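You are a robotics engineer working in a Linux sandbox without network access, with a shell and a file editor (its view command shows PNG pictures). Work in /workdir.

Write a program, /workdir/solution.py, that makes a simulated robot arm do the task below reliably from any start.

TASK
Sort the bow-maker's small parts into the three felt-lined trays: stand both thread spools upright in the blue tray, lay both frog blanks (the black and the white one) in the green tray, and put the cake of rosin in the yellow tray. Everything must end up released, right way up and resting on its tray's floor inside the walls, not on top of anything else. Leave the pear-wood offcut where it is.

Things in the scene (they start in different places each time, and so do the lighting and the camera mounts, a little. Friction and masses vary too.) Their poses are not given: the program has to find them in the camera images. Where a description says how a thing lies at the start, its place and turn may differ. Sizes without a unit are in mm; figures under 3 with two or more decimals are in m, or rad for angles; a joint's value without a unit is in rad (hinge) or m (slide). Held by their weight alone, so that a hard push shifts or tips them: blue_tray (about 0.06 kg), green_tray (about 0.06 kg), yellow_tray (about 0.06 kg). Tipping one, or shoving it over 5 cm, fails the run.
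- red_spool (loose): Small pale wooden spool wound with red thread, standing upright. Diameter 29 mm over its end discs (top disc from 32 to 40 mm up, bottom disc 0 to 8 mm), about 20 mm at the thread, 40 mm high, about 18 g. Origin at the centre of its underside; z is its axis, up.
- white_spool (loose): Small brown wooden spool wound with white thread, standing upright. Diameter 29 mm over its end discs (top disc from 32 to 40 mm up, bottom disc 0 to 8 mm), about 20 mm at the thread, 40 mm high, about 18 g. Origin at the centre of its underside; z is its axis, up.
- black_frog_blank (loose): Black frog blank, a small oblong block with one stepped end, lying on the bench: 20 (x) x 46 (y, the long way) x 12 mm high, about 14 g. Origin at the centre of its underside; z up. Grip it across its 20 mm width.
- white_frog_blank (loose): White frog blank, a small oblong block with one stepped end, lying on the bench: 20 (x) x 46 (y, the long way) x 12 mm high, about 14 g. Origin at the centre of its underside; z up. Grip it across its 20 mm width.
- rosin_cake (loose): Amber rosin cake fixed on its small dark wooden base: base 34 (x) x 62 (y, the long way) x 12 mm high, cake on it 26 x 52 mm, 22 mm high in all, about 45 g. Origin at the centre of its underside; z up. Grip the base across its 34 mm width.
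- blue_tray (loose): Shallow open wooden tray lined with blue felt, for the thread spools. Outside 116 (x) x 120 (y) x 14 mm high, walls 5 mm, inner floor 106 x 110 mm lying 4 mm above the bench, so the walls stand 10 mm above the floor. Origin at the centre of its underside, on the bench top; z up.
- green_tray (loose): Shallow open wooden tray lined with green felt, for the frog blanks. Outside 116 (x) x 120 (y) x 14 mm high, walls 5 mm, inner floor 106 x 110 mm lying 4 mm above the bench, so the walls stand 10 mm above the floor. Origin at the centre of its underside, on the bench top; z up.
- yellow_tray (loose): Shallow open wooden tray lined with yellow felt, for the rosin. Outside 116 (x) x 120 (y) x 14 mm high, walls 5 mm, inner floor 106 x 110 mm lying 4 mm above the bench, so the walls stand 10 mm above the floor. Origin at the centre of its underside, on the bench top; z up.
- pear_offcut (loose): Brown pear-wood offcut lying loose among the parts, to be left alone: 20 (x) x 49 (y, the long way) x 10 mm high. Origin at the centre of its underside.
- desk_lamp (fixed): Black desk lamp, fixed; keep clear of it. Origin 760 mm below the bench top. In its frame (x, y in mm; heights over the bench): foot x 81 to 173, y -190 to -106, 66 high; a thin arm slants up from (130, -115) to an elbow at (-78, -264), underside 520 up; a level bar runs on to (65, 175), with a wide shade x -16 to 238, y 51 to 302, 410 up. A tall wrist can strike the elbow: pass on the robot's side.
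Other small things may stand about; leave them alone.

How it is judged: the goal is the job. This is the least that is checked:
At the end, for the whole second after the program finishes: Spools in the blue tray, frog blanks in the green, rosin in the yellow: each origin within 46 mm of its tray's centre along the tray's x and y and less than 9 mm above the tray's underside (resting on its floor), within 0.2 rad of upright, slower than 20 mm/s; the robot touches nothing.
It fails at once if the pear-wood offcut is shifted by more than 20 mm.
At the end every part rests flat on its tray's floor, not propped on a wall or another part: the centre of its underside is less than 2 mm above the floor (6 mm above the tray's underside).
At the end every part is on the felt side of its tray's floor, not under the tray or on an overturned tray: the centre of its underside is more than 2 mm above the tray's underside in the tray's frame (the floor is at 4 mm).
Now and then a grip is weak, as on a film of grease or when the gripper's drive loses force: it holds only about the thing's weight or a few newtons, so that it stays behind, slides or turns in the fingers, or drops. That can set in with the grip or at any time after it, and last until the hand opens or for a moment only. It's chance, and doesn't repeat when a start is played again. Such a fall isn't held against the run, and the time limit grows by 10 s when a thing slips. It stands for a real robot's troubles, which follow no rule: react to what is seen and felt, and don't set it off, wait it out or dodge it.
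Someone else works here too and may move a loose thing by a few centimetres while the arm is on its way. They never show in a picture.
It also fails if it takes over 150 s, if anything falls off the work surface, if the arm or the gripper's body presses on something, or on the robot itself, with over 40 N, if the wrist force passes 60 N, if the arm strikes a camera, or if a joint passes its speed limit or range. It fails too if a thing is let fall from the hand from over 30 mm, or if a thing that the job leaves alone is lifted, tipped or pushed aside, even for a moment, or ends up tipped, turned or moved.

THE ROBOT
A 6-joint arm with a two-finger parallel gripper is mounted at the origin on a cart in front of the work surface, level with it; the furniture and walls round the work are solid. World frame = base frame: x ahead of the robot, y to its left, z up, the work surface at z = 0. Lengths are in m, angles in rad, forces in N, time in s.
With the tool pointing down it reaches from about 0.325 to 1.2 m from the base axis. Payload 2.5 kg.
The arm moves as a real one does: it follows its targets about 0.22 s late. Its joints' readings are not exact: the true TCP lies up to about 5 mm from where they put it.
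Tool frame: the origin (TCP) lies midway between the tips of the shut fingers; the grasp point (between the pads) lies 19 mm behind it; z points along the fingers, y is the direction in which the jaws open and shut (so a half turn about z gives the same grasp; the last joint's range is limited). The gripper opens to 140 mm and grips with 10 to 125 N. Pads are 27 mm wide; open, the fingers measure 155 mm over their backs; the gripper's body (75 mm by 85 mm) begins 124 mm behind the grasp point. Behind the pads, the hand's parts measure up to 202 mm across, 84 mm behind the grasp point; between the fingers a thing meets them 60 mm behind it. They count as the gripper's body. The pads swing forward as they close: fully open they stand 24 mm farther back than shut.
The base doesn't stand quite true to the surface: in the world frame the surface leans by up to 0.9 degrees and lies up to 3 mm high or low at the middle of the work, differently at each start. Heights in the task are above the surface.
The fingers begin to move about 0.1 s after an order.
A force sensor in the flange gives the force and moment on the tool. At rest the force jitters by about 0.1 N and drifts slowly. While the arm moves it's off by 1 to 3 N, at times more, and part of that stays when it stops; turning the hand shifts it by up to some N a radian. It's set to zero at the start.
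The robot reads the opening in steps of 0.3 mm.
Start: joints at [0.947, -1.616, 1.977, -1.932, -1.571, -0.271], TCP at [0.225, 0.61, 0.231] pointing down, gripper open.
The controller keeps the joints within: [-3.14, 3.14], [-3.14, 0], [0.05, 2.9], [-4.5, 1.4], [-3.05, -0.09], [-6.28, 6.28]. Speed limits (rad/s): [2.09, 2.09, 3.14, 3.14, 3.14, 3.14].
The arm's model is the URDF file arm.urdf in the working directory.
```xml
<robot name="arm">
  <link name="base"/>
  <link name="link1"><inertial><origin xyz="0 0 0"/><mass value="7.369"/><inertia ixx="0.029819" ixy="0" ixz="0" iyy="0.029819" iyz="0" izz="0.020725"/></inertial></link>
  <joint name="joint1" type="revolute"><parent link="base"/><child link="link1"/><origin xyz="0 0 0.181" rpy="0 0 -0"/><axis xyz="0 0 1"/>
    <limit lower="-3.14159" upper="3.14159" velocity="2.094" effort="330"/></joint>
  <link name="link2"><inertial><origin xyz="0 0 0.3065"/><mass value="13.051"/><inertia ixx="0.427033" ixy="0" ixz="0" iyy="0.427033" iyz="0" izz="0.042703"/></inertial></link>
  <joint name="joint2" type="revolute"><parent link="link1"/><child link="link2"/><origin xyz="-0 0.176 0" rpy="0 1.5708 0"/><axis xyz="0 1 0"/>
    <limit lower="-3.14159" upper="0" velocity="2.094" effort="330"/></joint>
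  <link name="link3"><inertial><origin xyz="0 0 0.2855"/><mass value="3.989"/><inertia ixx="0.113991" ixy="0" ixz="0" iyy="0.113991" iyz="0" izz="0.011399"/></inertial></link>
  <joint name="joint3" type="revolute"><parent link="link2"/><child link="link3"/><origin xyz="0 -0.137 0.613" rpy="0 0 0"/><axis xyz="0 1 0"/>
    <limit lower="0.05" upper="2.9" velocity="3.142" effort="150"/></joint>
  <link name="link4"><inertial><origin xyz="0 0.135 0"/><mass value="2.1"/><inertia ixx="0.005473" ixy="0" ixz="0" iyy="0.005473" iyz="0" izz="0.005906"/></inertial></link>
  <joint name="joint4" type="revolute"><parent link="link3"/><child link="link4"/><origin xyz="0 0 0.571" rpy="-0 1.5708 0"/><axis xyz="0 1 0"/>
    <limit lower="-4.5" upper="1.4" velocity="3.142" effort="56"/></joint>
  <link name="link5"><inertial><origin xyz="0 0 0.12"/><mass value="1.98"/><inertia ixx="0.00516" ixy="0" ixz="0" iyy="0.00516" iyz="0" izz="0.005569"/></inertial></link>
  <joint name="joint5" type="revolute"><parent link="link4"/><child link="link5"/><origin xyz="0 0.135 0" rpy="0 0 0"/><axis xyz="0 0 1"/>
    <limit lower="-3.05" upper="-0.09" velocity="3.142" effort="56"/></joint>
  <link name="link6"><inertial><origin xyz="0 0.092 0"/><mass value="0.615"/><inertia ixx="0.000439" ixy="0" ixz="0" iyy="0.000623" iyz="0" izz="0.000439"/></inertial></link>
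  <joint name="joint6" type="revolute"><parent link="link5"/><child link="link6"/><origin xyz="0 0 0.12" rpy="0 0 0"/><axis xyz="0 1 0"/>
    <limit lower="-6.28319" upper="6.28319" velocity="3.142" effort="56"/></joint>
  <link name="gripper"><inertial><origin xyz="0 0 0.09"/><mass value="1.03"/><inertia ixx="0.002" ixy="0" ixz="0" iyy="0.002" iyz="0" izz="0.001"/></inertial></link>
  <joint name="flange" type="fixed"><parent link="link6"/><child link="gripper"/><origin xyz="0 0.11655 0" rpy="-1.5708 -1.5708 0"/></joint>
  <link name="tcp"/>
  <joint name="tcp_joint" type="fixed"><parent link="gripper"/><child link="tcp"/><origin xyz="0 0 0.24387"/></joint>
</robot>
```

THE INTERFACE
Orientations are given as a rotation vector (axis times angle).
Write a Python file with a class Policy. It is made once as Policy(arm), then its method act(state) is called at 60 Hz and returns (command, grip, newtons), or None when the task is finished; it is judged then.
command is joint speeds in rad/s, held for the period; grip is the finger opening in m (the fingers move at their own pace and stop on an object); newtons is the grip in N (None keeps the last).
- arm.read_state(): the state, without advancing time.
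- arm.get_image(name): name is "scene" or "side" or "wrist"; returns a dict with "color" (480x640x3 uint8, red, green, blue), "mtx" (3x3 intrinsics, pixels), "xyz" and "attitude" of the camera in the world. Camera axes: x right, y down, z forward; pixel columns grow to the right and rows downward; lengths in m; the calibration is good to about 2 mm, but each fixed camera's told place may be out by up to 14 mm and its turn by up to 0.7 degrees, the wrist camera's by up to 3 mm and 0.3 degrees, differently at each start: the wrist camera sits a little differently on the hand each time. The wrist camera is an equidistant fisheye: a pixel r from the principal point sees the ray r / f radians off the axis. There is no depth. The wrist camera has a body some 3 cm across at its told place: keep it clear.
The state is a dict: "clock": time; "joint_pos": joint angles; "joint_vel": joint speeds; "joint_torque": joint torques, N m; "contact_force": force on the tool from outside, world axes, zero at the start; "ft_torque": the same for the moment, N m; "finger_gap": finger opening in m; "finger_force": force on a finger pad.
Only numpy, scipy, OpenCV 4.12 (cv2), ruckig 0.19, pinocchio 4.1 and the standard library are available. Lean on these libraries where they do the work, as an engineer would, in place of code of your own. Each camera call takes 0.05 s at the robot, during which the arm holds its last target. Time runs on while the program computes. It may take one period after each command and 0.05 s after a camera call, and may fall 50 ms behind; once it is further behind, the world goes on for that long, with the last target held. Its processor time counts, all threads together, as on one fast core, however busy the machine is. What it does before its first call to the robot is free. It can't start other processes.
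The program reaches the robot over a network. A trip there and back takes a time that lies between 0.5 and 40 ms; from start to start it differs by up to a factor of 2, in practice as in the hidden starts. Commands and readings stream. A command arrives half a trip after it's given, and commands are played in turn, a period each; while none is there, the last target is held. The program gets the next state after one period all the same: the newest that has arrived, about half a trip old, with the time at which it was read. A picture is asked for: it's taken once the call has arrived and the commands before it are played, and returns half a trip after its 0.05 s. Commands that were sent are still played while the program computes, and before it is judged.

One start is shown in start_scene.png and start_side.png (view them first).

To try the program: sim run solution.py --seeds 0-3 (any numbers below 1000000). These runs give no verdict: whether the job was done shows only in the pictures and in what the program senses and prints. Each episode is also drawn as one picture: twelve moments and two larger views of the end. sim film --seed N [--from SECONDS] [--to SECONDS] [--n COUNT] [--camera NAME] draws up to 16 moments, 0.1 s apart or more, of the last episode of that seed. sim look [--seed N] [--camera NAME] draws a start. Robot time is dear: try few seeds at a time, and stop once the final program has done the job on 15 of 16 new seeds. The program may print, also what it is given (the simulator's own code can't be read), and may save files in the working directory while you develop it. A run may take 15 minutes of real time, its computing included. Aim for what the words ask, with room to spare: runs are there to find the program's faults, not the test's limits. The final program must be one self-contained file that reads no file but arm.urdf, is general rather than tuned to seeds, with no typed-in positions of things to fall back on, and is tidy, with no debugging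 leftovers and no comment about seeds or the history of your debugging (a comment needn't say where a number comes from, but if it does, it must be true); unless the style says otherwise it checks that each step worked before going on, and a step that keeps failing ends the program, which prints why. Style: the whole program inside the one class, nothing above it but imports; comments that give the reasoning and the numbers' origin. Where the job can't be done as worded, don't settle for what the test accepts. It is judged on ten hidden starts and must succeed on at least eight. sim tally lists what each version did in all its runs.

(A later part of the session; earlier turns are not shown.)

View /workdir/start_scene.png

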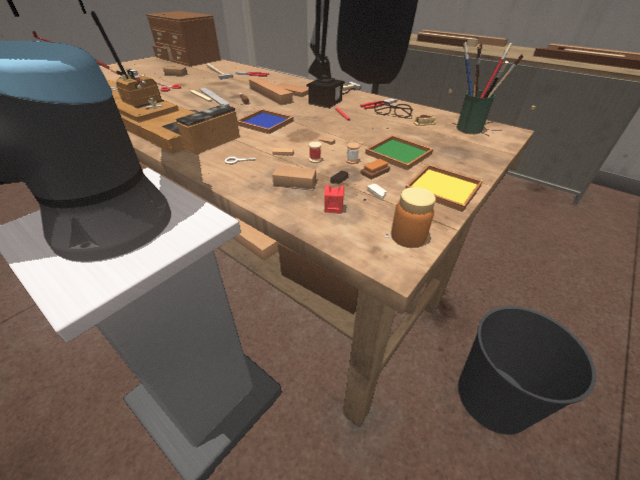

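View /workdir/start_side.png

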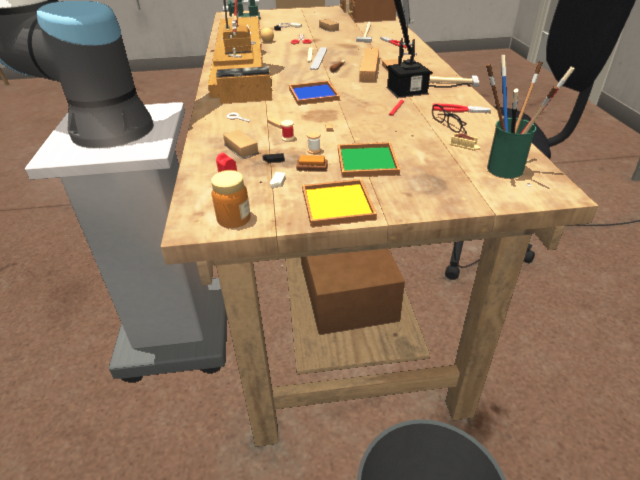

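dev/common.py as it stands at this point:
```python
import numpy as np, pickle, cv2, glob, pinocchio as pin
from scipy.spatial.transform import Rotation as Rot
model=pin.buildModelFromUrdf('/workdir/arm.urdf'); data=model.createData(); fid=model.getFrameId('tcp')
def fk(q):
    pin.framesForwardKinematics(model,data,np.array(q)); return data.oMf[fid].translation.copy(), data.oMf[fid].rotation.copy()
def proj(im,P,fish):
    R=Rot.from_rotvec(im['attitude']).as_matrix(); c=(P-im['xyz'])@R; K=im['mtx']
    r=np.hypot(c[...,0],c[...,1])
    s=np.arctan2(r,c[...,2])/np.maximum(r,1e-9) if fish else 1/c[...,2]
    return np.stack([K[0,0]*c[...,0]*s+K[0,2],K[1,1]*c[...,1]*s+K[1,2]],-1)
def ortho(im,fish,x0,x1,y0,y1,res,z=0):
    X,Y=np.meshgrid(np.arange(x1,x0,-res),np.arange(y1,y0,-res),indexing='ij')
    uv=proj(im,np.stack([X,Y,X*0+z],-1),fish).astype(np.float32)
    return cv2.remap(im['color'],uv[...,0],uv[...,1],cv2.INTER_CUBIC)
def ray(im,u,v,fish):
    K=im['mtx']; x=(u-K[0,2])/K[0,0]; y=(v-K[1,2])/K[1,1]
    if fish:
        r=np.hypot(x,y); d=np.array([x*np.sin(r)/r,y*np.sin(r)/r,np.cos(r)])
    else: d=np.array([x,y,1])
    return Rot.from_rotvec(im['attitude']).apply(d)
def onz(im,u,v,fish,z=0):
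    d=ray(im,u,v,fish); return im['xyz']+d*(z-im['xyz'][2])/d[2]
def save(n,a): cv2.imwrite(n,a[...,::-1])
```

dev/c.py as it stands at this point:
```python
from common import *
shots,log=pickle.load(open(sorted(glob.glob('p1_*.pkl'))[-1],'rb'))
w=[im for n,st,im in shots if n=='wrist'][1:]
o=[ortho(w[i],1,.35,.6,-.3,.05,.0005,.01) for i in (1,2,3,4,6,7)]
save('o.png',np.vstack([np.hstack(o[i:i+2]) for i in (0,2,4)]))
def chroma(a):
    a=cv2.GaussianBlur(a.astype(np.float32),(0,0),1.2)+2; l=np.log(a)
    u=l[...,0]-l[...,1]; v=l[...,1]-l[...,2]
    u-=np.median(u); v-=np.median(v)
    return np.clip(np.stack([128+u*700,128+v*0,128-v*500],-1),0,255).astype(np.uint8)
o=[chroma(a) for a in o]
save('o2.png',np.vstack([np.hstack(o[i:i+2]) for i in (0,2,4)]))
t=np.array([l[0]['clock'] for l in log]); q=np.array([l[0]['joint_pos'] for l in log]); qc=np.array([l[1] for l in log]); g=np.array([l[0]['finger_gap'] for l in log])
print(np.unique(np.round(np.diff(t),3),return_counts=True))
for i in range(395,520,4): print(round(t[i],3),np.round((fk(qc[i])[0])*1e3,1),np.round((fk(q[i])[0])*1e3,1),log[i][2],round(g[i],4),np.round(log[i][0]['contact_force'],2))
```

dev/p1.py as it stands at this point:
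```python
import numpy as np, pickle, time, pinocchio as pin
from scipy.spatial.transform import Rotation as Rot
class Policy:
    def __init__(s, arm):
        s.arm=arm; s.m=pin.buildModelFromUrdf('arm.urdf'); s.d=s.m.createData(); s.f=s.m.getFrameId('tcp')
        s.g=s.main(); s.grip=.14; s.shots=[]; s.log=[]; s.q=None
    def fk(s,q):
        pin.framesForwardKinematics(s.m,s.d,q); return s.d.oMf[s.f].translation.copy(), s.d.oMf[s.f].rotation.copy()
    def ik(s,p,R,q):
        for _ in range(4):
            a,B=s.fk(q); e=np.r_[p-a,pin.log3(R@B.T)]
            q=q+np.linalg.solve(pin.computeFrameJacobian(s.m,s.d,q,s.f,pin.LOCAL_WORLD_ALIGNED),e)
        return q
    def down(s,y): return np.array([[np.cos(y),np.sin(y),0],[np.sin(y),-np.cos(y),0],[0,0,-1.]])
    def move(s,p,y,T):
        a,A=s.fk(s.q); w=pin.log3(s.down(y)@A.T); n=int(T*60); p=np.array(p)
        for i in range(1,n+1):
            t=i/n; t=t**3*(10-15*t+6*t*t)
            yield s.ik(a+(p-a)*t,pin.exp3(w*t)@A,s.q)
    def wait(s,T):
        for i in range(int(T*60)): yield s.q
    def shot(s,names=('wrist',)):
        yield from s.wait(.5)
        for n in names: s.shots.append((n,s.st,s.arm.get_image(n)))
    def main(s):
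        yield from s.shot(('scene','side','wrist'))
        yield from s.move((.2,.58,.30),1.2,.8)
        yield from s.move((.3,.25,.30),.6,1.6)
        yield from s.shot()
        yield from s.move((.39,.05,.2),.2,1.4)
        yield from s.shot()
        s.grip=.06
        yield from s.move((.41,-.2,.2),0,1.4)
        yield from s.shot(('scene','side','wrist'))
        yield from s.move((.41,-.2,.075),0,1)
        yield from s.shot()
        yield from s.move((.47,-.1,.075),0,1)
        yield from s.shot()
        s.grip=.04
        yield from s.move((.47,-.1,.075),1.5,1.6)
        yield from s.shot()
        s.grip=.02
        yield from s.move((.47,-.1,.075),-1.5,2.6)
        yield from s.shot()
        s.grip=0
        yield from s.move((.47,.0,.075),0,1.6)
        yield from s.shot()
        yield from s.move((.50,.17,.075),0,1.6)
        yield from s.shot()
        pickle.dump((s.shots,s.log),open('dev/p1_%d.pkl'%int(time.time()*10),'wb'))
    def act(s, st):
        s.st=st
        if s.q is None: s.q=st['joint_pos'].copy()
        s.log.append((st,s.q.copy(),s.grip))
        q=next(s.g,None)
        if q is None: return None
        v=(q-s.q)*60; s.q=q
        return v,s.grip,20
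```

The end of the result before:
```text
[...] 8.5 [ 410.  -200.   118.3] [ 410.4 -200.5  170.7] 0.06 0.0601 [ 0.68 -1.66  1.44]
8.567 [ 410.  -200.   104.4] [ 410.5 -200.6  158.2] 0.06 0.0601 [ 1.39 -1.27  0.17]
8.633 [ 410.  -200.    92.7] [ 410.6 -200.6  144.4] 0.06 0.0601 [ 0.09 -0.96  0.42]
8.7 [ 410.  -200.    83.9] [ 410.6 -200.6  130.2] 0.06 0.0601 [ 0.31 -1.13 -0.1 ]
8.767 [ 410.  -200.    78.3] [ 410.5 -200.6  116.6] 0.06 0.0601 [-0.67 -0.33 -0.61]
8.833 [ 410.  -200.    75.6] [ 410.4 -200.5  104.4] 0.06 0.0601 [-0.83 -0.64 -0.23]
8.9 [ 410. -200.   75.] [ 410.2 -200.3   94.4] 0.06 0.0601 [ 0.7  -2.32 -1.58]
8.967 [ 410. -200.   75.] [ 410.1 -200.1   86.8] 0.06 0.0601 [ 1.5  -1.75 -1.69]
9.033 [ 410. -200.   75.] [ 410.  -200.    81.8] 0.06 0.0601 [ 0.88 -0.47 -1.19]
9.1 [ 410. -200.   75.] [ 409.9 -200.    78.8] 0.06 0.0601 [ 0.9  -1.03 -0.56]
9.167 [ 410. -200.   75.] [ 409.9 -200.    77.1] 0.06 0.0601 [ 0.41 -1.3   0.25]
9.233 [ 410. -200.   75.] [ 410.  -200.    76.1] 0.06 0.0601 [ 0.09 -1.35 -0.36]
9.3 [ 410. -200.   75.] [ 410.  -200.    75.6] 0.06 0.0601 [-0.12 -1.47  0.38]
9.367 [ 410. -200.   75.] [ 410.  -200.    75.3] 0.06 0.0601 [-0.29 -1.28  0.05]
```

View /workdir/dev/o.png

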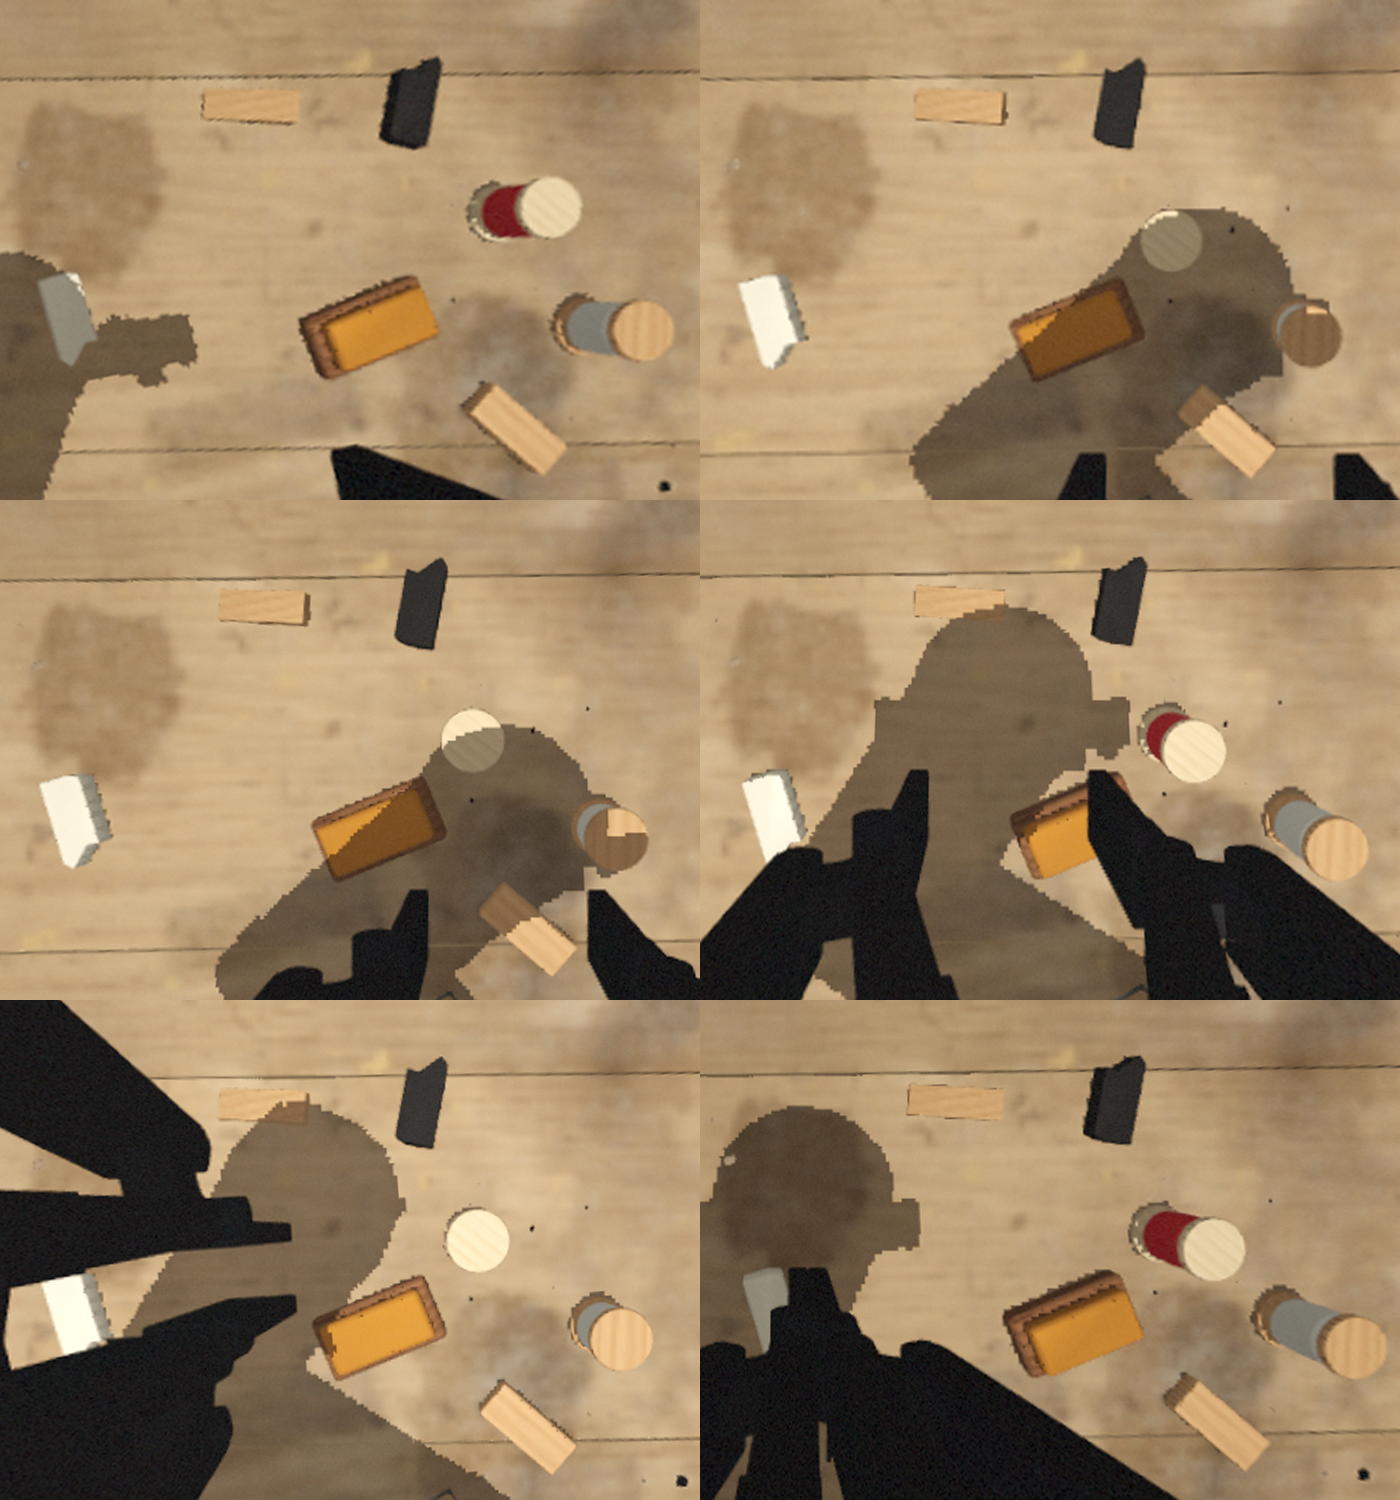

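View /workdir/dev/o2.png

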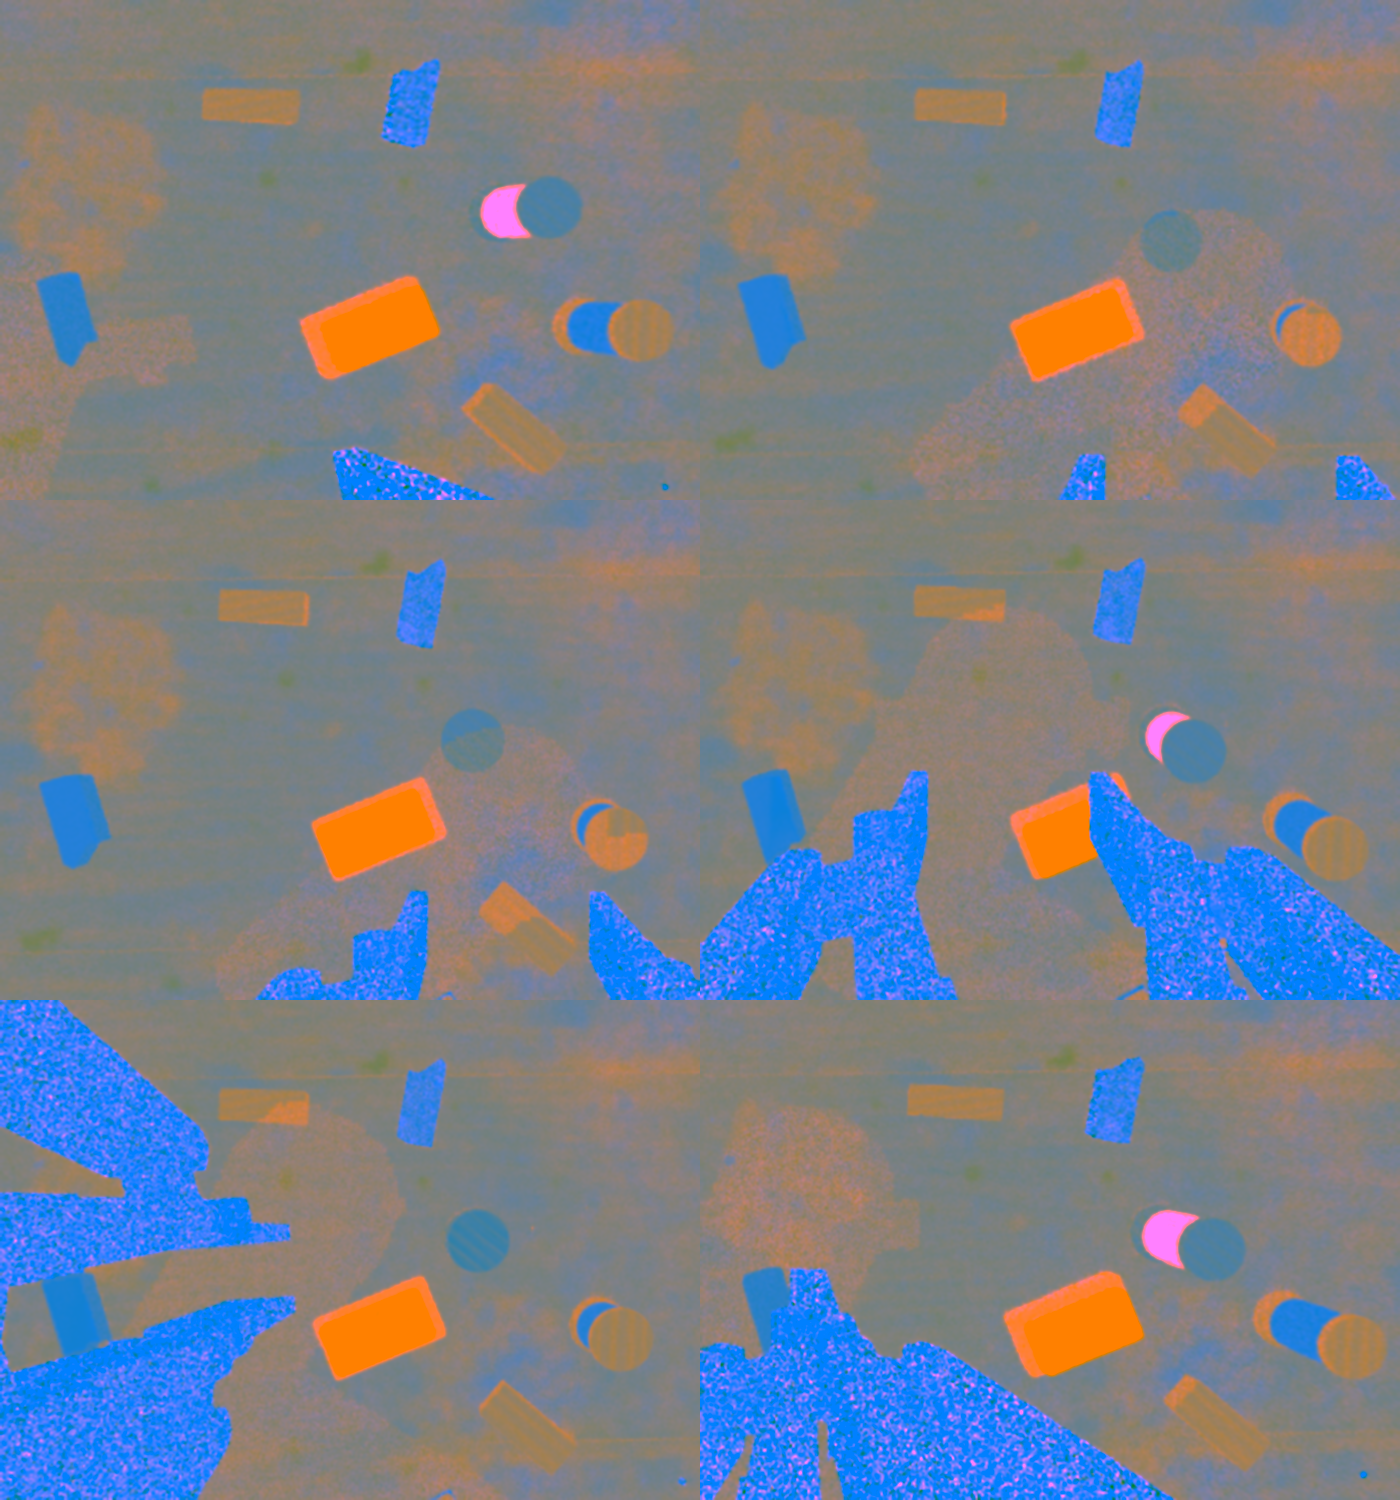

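```bash
cd /workdir; rm pics/look_*; time (for s in $(seq 1 24); do sim look --seed $s --camera side; done) | tr '\n' ' '
```

```text
picture: /workdir/pics/look_5.png picture: /workdir/pics/look_6.png picture: /workdir/pics/look_7.png picture: /workdir/pics/look_8.png picture: /workdir/pics/look_9.png picture: /workdir/pics/look_10.png picture: /workdir/pics/look_11.png picture: /workdir/pics/look_12.png picture: /workdir/pics/look_13.png picture: /workdir/pics/look_14.png picture: /workdir/pics/look_15.png picture: /workdir/pics/look_16.png picture: /workdir/pics/look_17.png picture: /workdir/pics/look_18.png picture: /workdir/pics/look_19.png picture: /workdir/pics/look_20.png picture: /workdir/pics/look_21.png picture: /workdir/pics/look_22.png picture: /workdir/pics/look_23.png picture: /workdir/pics/look_24.png picture: /workdir/pics/look_25.png picture: /workdir/pics/look_26.png picture: /workdir/pics/look_27.png picture: /workdir/pics/look_28.png 

real	3m1.172s
user	0m2.259s
sys	0m0.817s
```

```bash
cd /workdir/dev; cat > d.py <<'E'
from common import *
shots,log=pickle.load(open(sorted(glob.glob('p1_*.pkl'))[0],'rb'))
ref=[im for n,st,im in shots if n=='side'][0]
sift=cv2.SIFT_create(contrastThreshold=.01); m=np.zeros((480,640),np.uint8); m[20:250,180:560]=1
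k0,d0=sift.detectAndCompute(ref['color'],m); o=[]
for i in range(5,29):
    a=cv2.imread('../pics/look_%d.png'%i)[...,::-1].copy()
    k,d=sift.detectAndCompute(a,None)
    g=[x for x,y in cv2.BFMatcher().knnMatch(d0,d,2) if x.distance<.75*y.distance]
    H,_=cv2.findHomography(np.float32([k[x.trainIdx].pt for x in g]),np.float32([k0[x.queryIdx].pt for x in g]),cv2.RANSAC,1.5)
    im=dict(ref,color=cv2.warpPerspective(a,H,(640,480)))
    t=ortho(im,0,.25,.85,-.5,.3,.002).copy()
    for x in np.arange(.3,.85,.1):
        for y in np.arange(-.4,.3,.1): cv2.circle(t,(int((.3-y)/.002),int((.85-x)/.002)),1,(0,255,255) if abs(y)>.01 else (255,0,255),-1)
    cv2.putText(t,str(i-4),(3,14),0,.5,(255,255,255)); o.append(t)
save('o.png',np.vstack([np.hstack(o[i:i+4]) for i in range(0,24,4)]))
E
python3 d.py
```

View /workdir/dev/o.png

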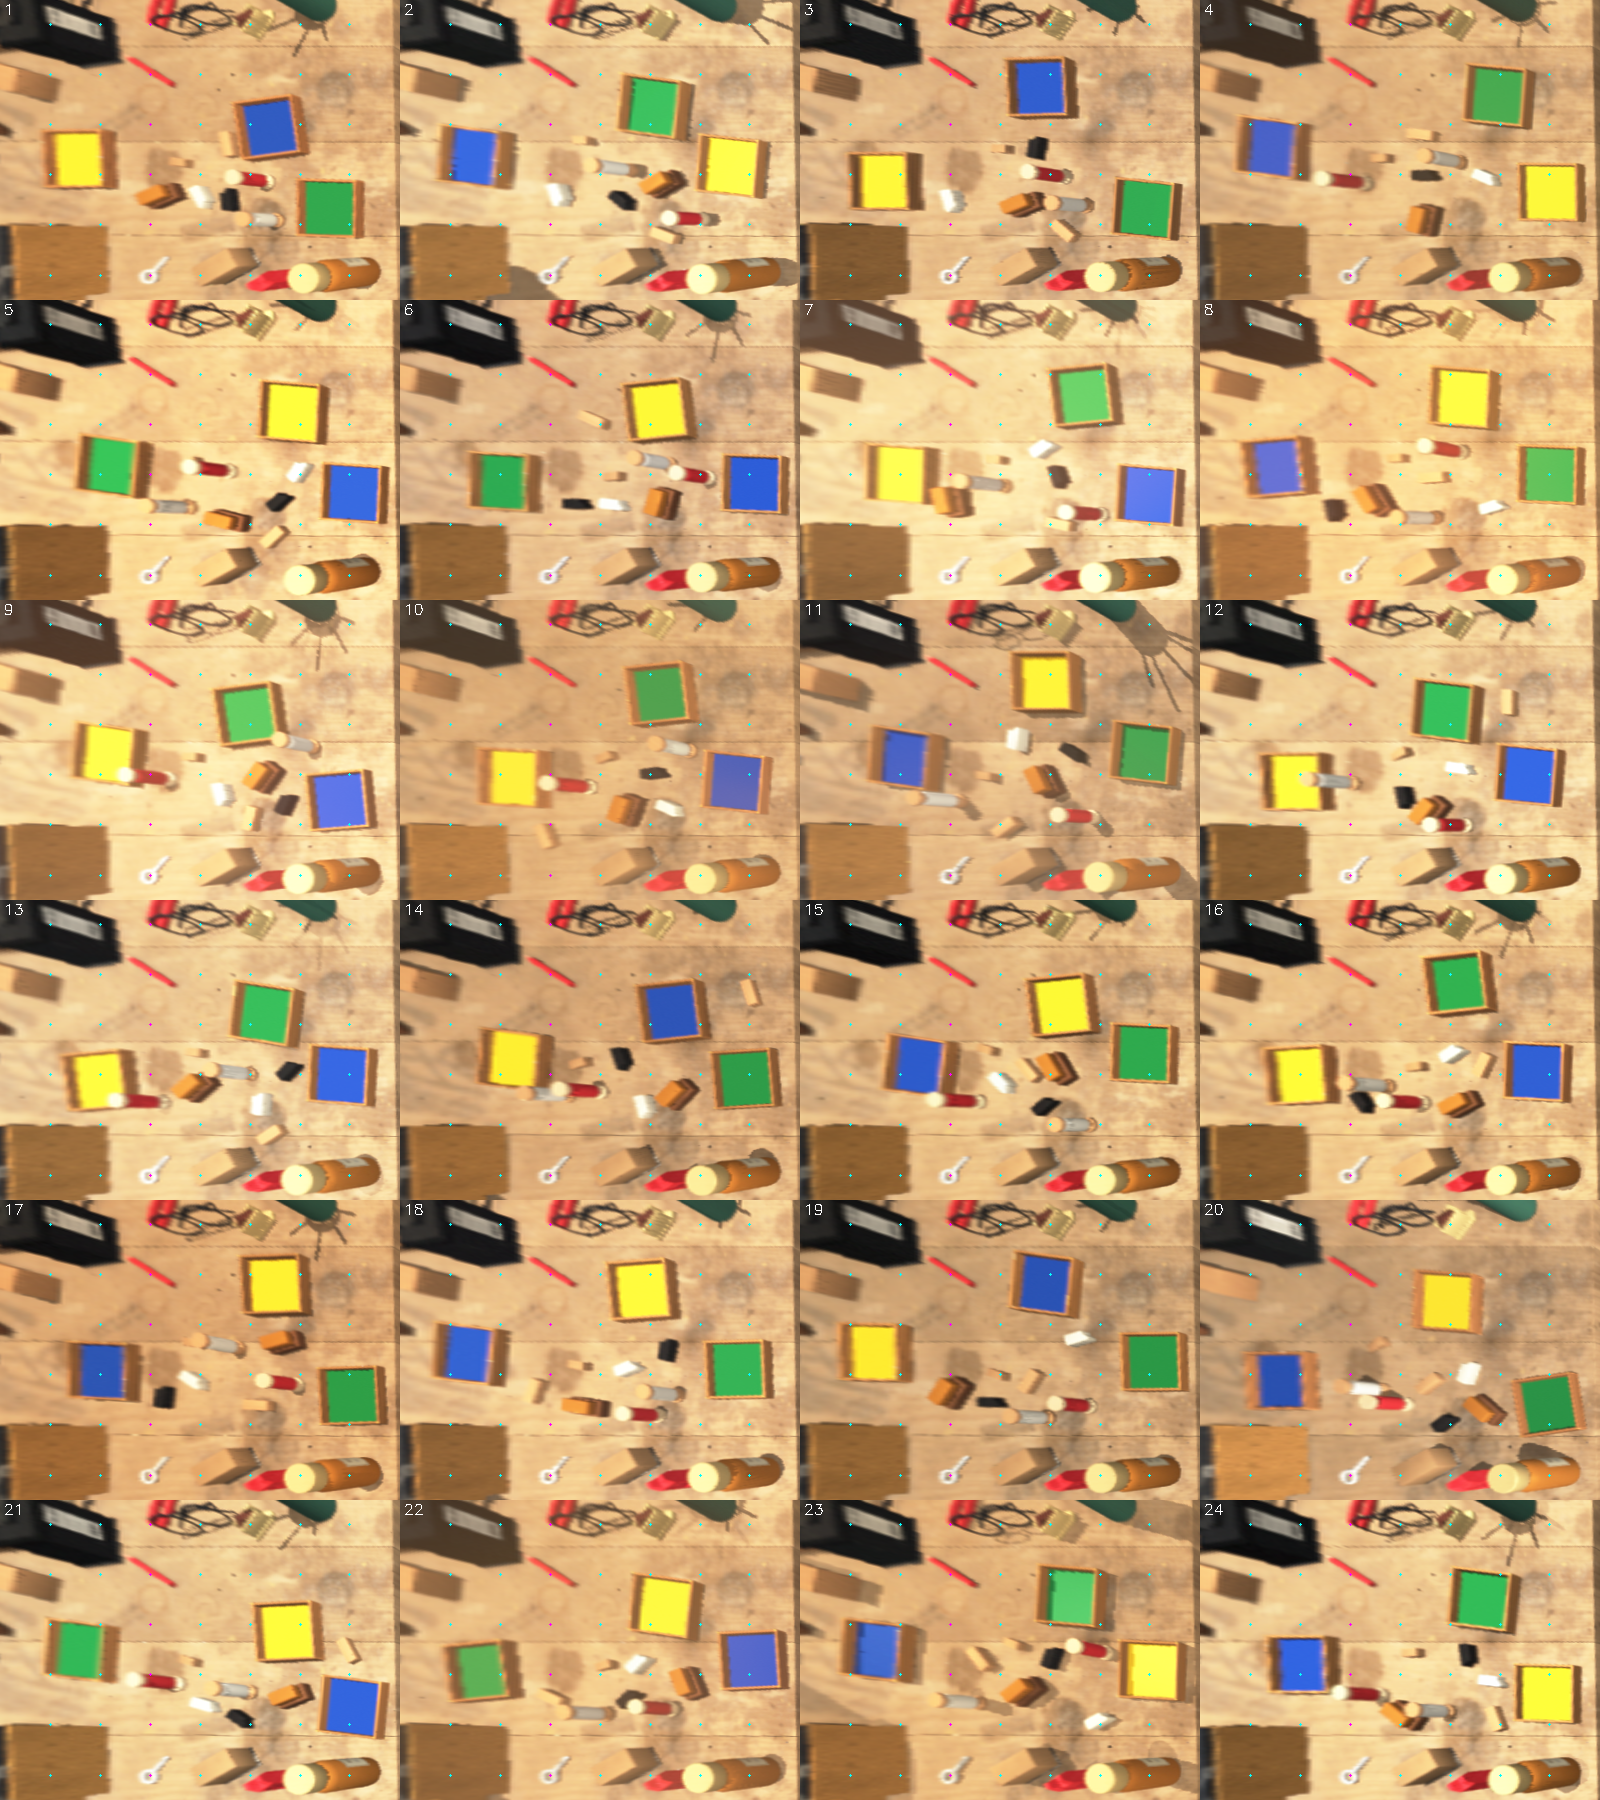

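```bash
cd /workdir; python3 - <<'E'
s=open('dev/p1.py').read()
a=s.index("    def main"); b=s.index("    def act")
s=s[:a]+'''    def touch(s,v):
        yield from s.wait(.4)
        f0=s.st['contact_force'][2]; p,R=s.fk(s.q)
        while s.st['contact_force'][2]-f0<4 and p[2]>-.015:
            p[2]-=v/60; yield s.ik(p,R,s.q)
        z=s.fk(s.st['joint_pos'])[0][2]; print('touch',s.st['clock'],z,p[2])
        for i in range(4):
            p[2]+=(z+.001-p[2])/(4-i); yield s.ik(p,R,s.q)
        yield from s.wait(.5)
    def main(s):
        yield from s.shot(('scene','side','wrist'))
        yield from s.move((.2,.58,.30),1.2,.7)
        yield from s.move((.33,.28,.29),.7,1.4)
        yield from s.move((.42,.12,.24),.1,1.2,.25)
        yield from s.shot()
        yield from s.move((.44,-.1,.19),0,1.2,.2)
        yield from s.shot()
        yield from s.move((.44,-.3,.19),0,1.2,.2)
        yield from s.shot()
        s.grip=.06
        yield from s.move((.44,-.2,.07),0,1.2)
        yield from s.shot()
        s.grip=.035
        yield from s.move((.43,-.05,.07),0,1)
        yield from s.shot()
        s.grip=.02
        yield from s.move((.395,-.05,.06),0,.6)
        yield from s.move((.395,-.05,.015),0,.8)
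        yield from s.touch(.01)
        yield from s.move((.395,-.05,.015),0,.6)
        yield from s.touch(.02)
        yield from s.shot()
        pickle.dump((s.shots,s.log),open('dev/p2_%d.pkl'%int(time.time()*10),'wb'))
'''+s[b:]
s=s.replace("def move(s,p,y,T):","def move(s,p,y,T,tilt=0):").replace("pin.log3(s.down(y)@A.T)","pin.log3(s.down(y)@pin.exp3(np.array([0,tilt,0.]))@A.T)")
open('dev/p2.py','w').write(s)
E
sim run dev/p2.py --seeds 7;sim run dev/p2.py --seeds 10; sim run dev/p2.py --seeds 20
cd dev; cat > c.py <<'E'
from common import *
rows=[]
for f in sorted(glob.glob('p2_*.pkl')):
    shots,log=pickle.load(open(f,'rb'))
    w=[im['color'] for n,st,im in shots if n=='wrist'][1:]
    rows.append(np.vstack(w[:5]))
    fz=np.array([l[0]['contact_force'][2] for l in log]); i=np.argmax(fz)
    for k in range(i-14,i+12): print(round(log[k][0]['clock'],3),np.round(fk(log[k][1])[0][2]*1e3,2),np.round(fk(log[k][0]['joint_pos'])[0][2]*1e3,2),np.round(log[k][0]['contact_force'],1))
    print()
save('o.png',np.hstack(rows))
E
python3 c.py
```

View /workdir/dev/o.png

```text
seed 7: stopped at 15.15 s: the force at the wrist passed 60 N (15.15 s)
  peaks (forces smoothed over 0.04 s; joint_speed as a share of its limit): {'wrist_N': 62.95, 'joint_speed': 0.41}
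  printed:
    touch 15.05 9.08919721152035e-05 -0.002333333333333291
seed 7 drawn, picture: /workdir/pics/film_4_7.png
1 run
seed 10: stopped at 15.11 s: the force at the wrist passed 60 N (15.11 s)
  peaks (forces smoothed over 0.04 s; joint_speed as a share of its limit): {'wrist_N': 63.12, 'joint_speed': 0.41}
  printed:
    touch 15.0 0.0018956351289287632 -0.0006666666666667909
seed 10 drawn, picture: /workdir/pics/film_5_10.png
1 run
seed 20: stopped at 12.82 s: the force at the wrist passed 60 N (12.82 s)
  peaks (forces smoothed over 0.04 s; joint_speed as a share of its limit): {'wrist_N': 61.53, 'joint_speed': 0.41}; upsets: ['red_spool was moved 26 mm at 5.3 s']
seed 20 drawn, picture: /workdir/pics/film_6_20.png
1 run
Traceback (most recent call last):
  File "/workdir/dev/c.py", line 10, in <module>
    save('o.png',np.hstack(rows))
                 ~~~~~~~~~^^^^^^
ValueError: need at least one array to concatenate
```

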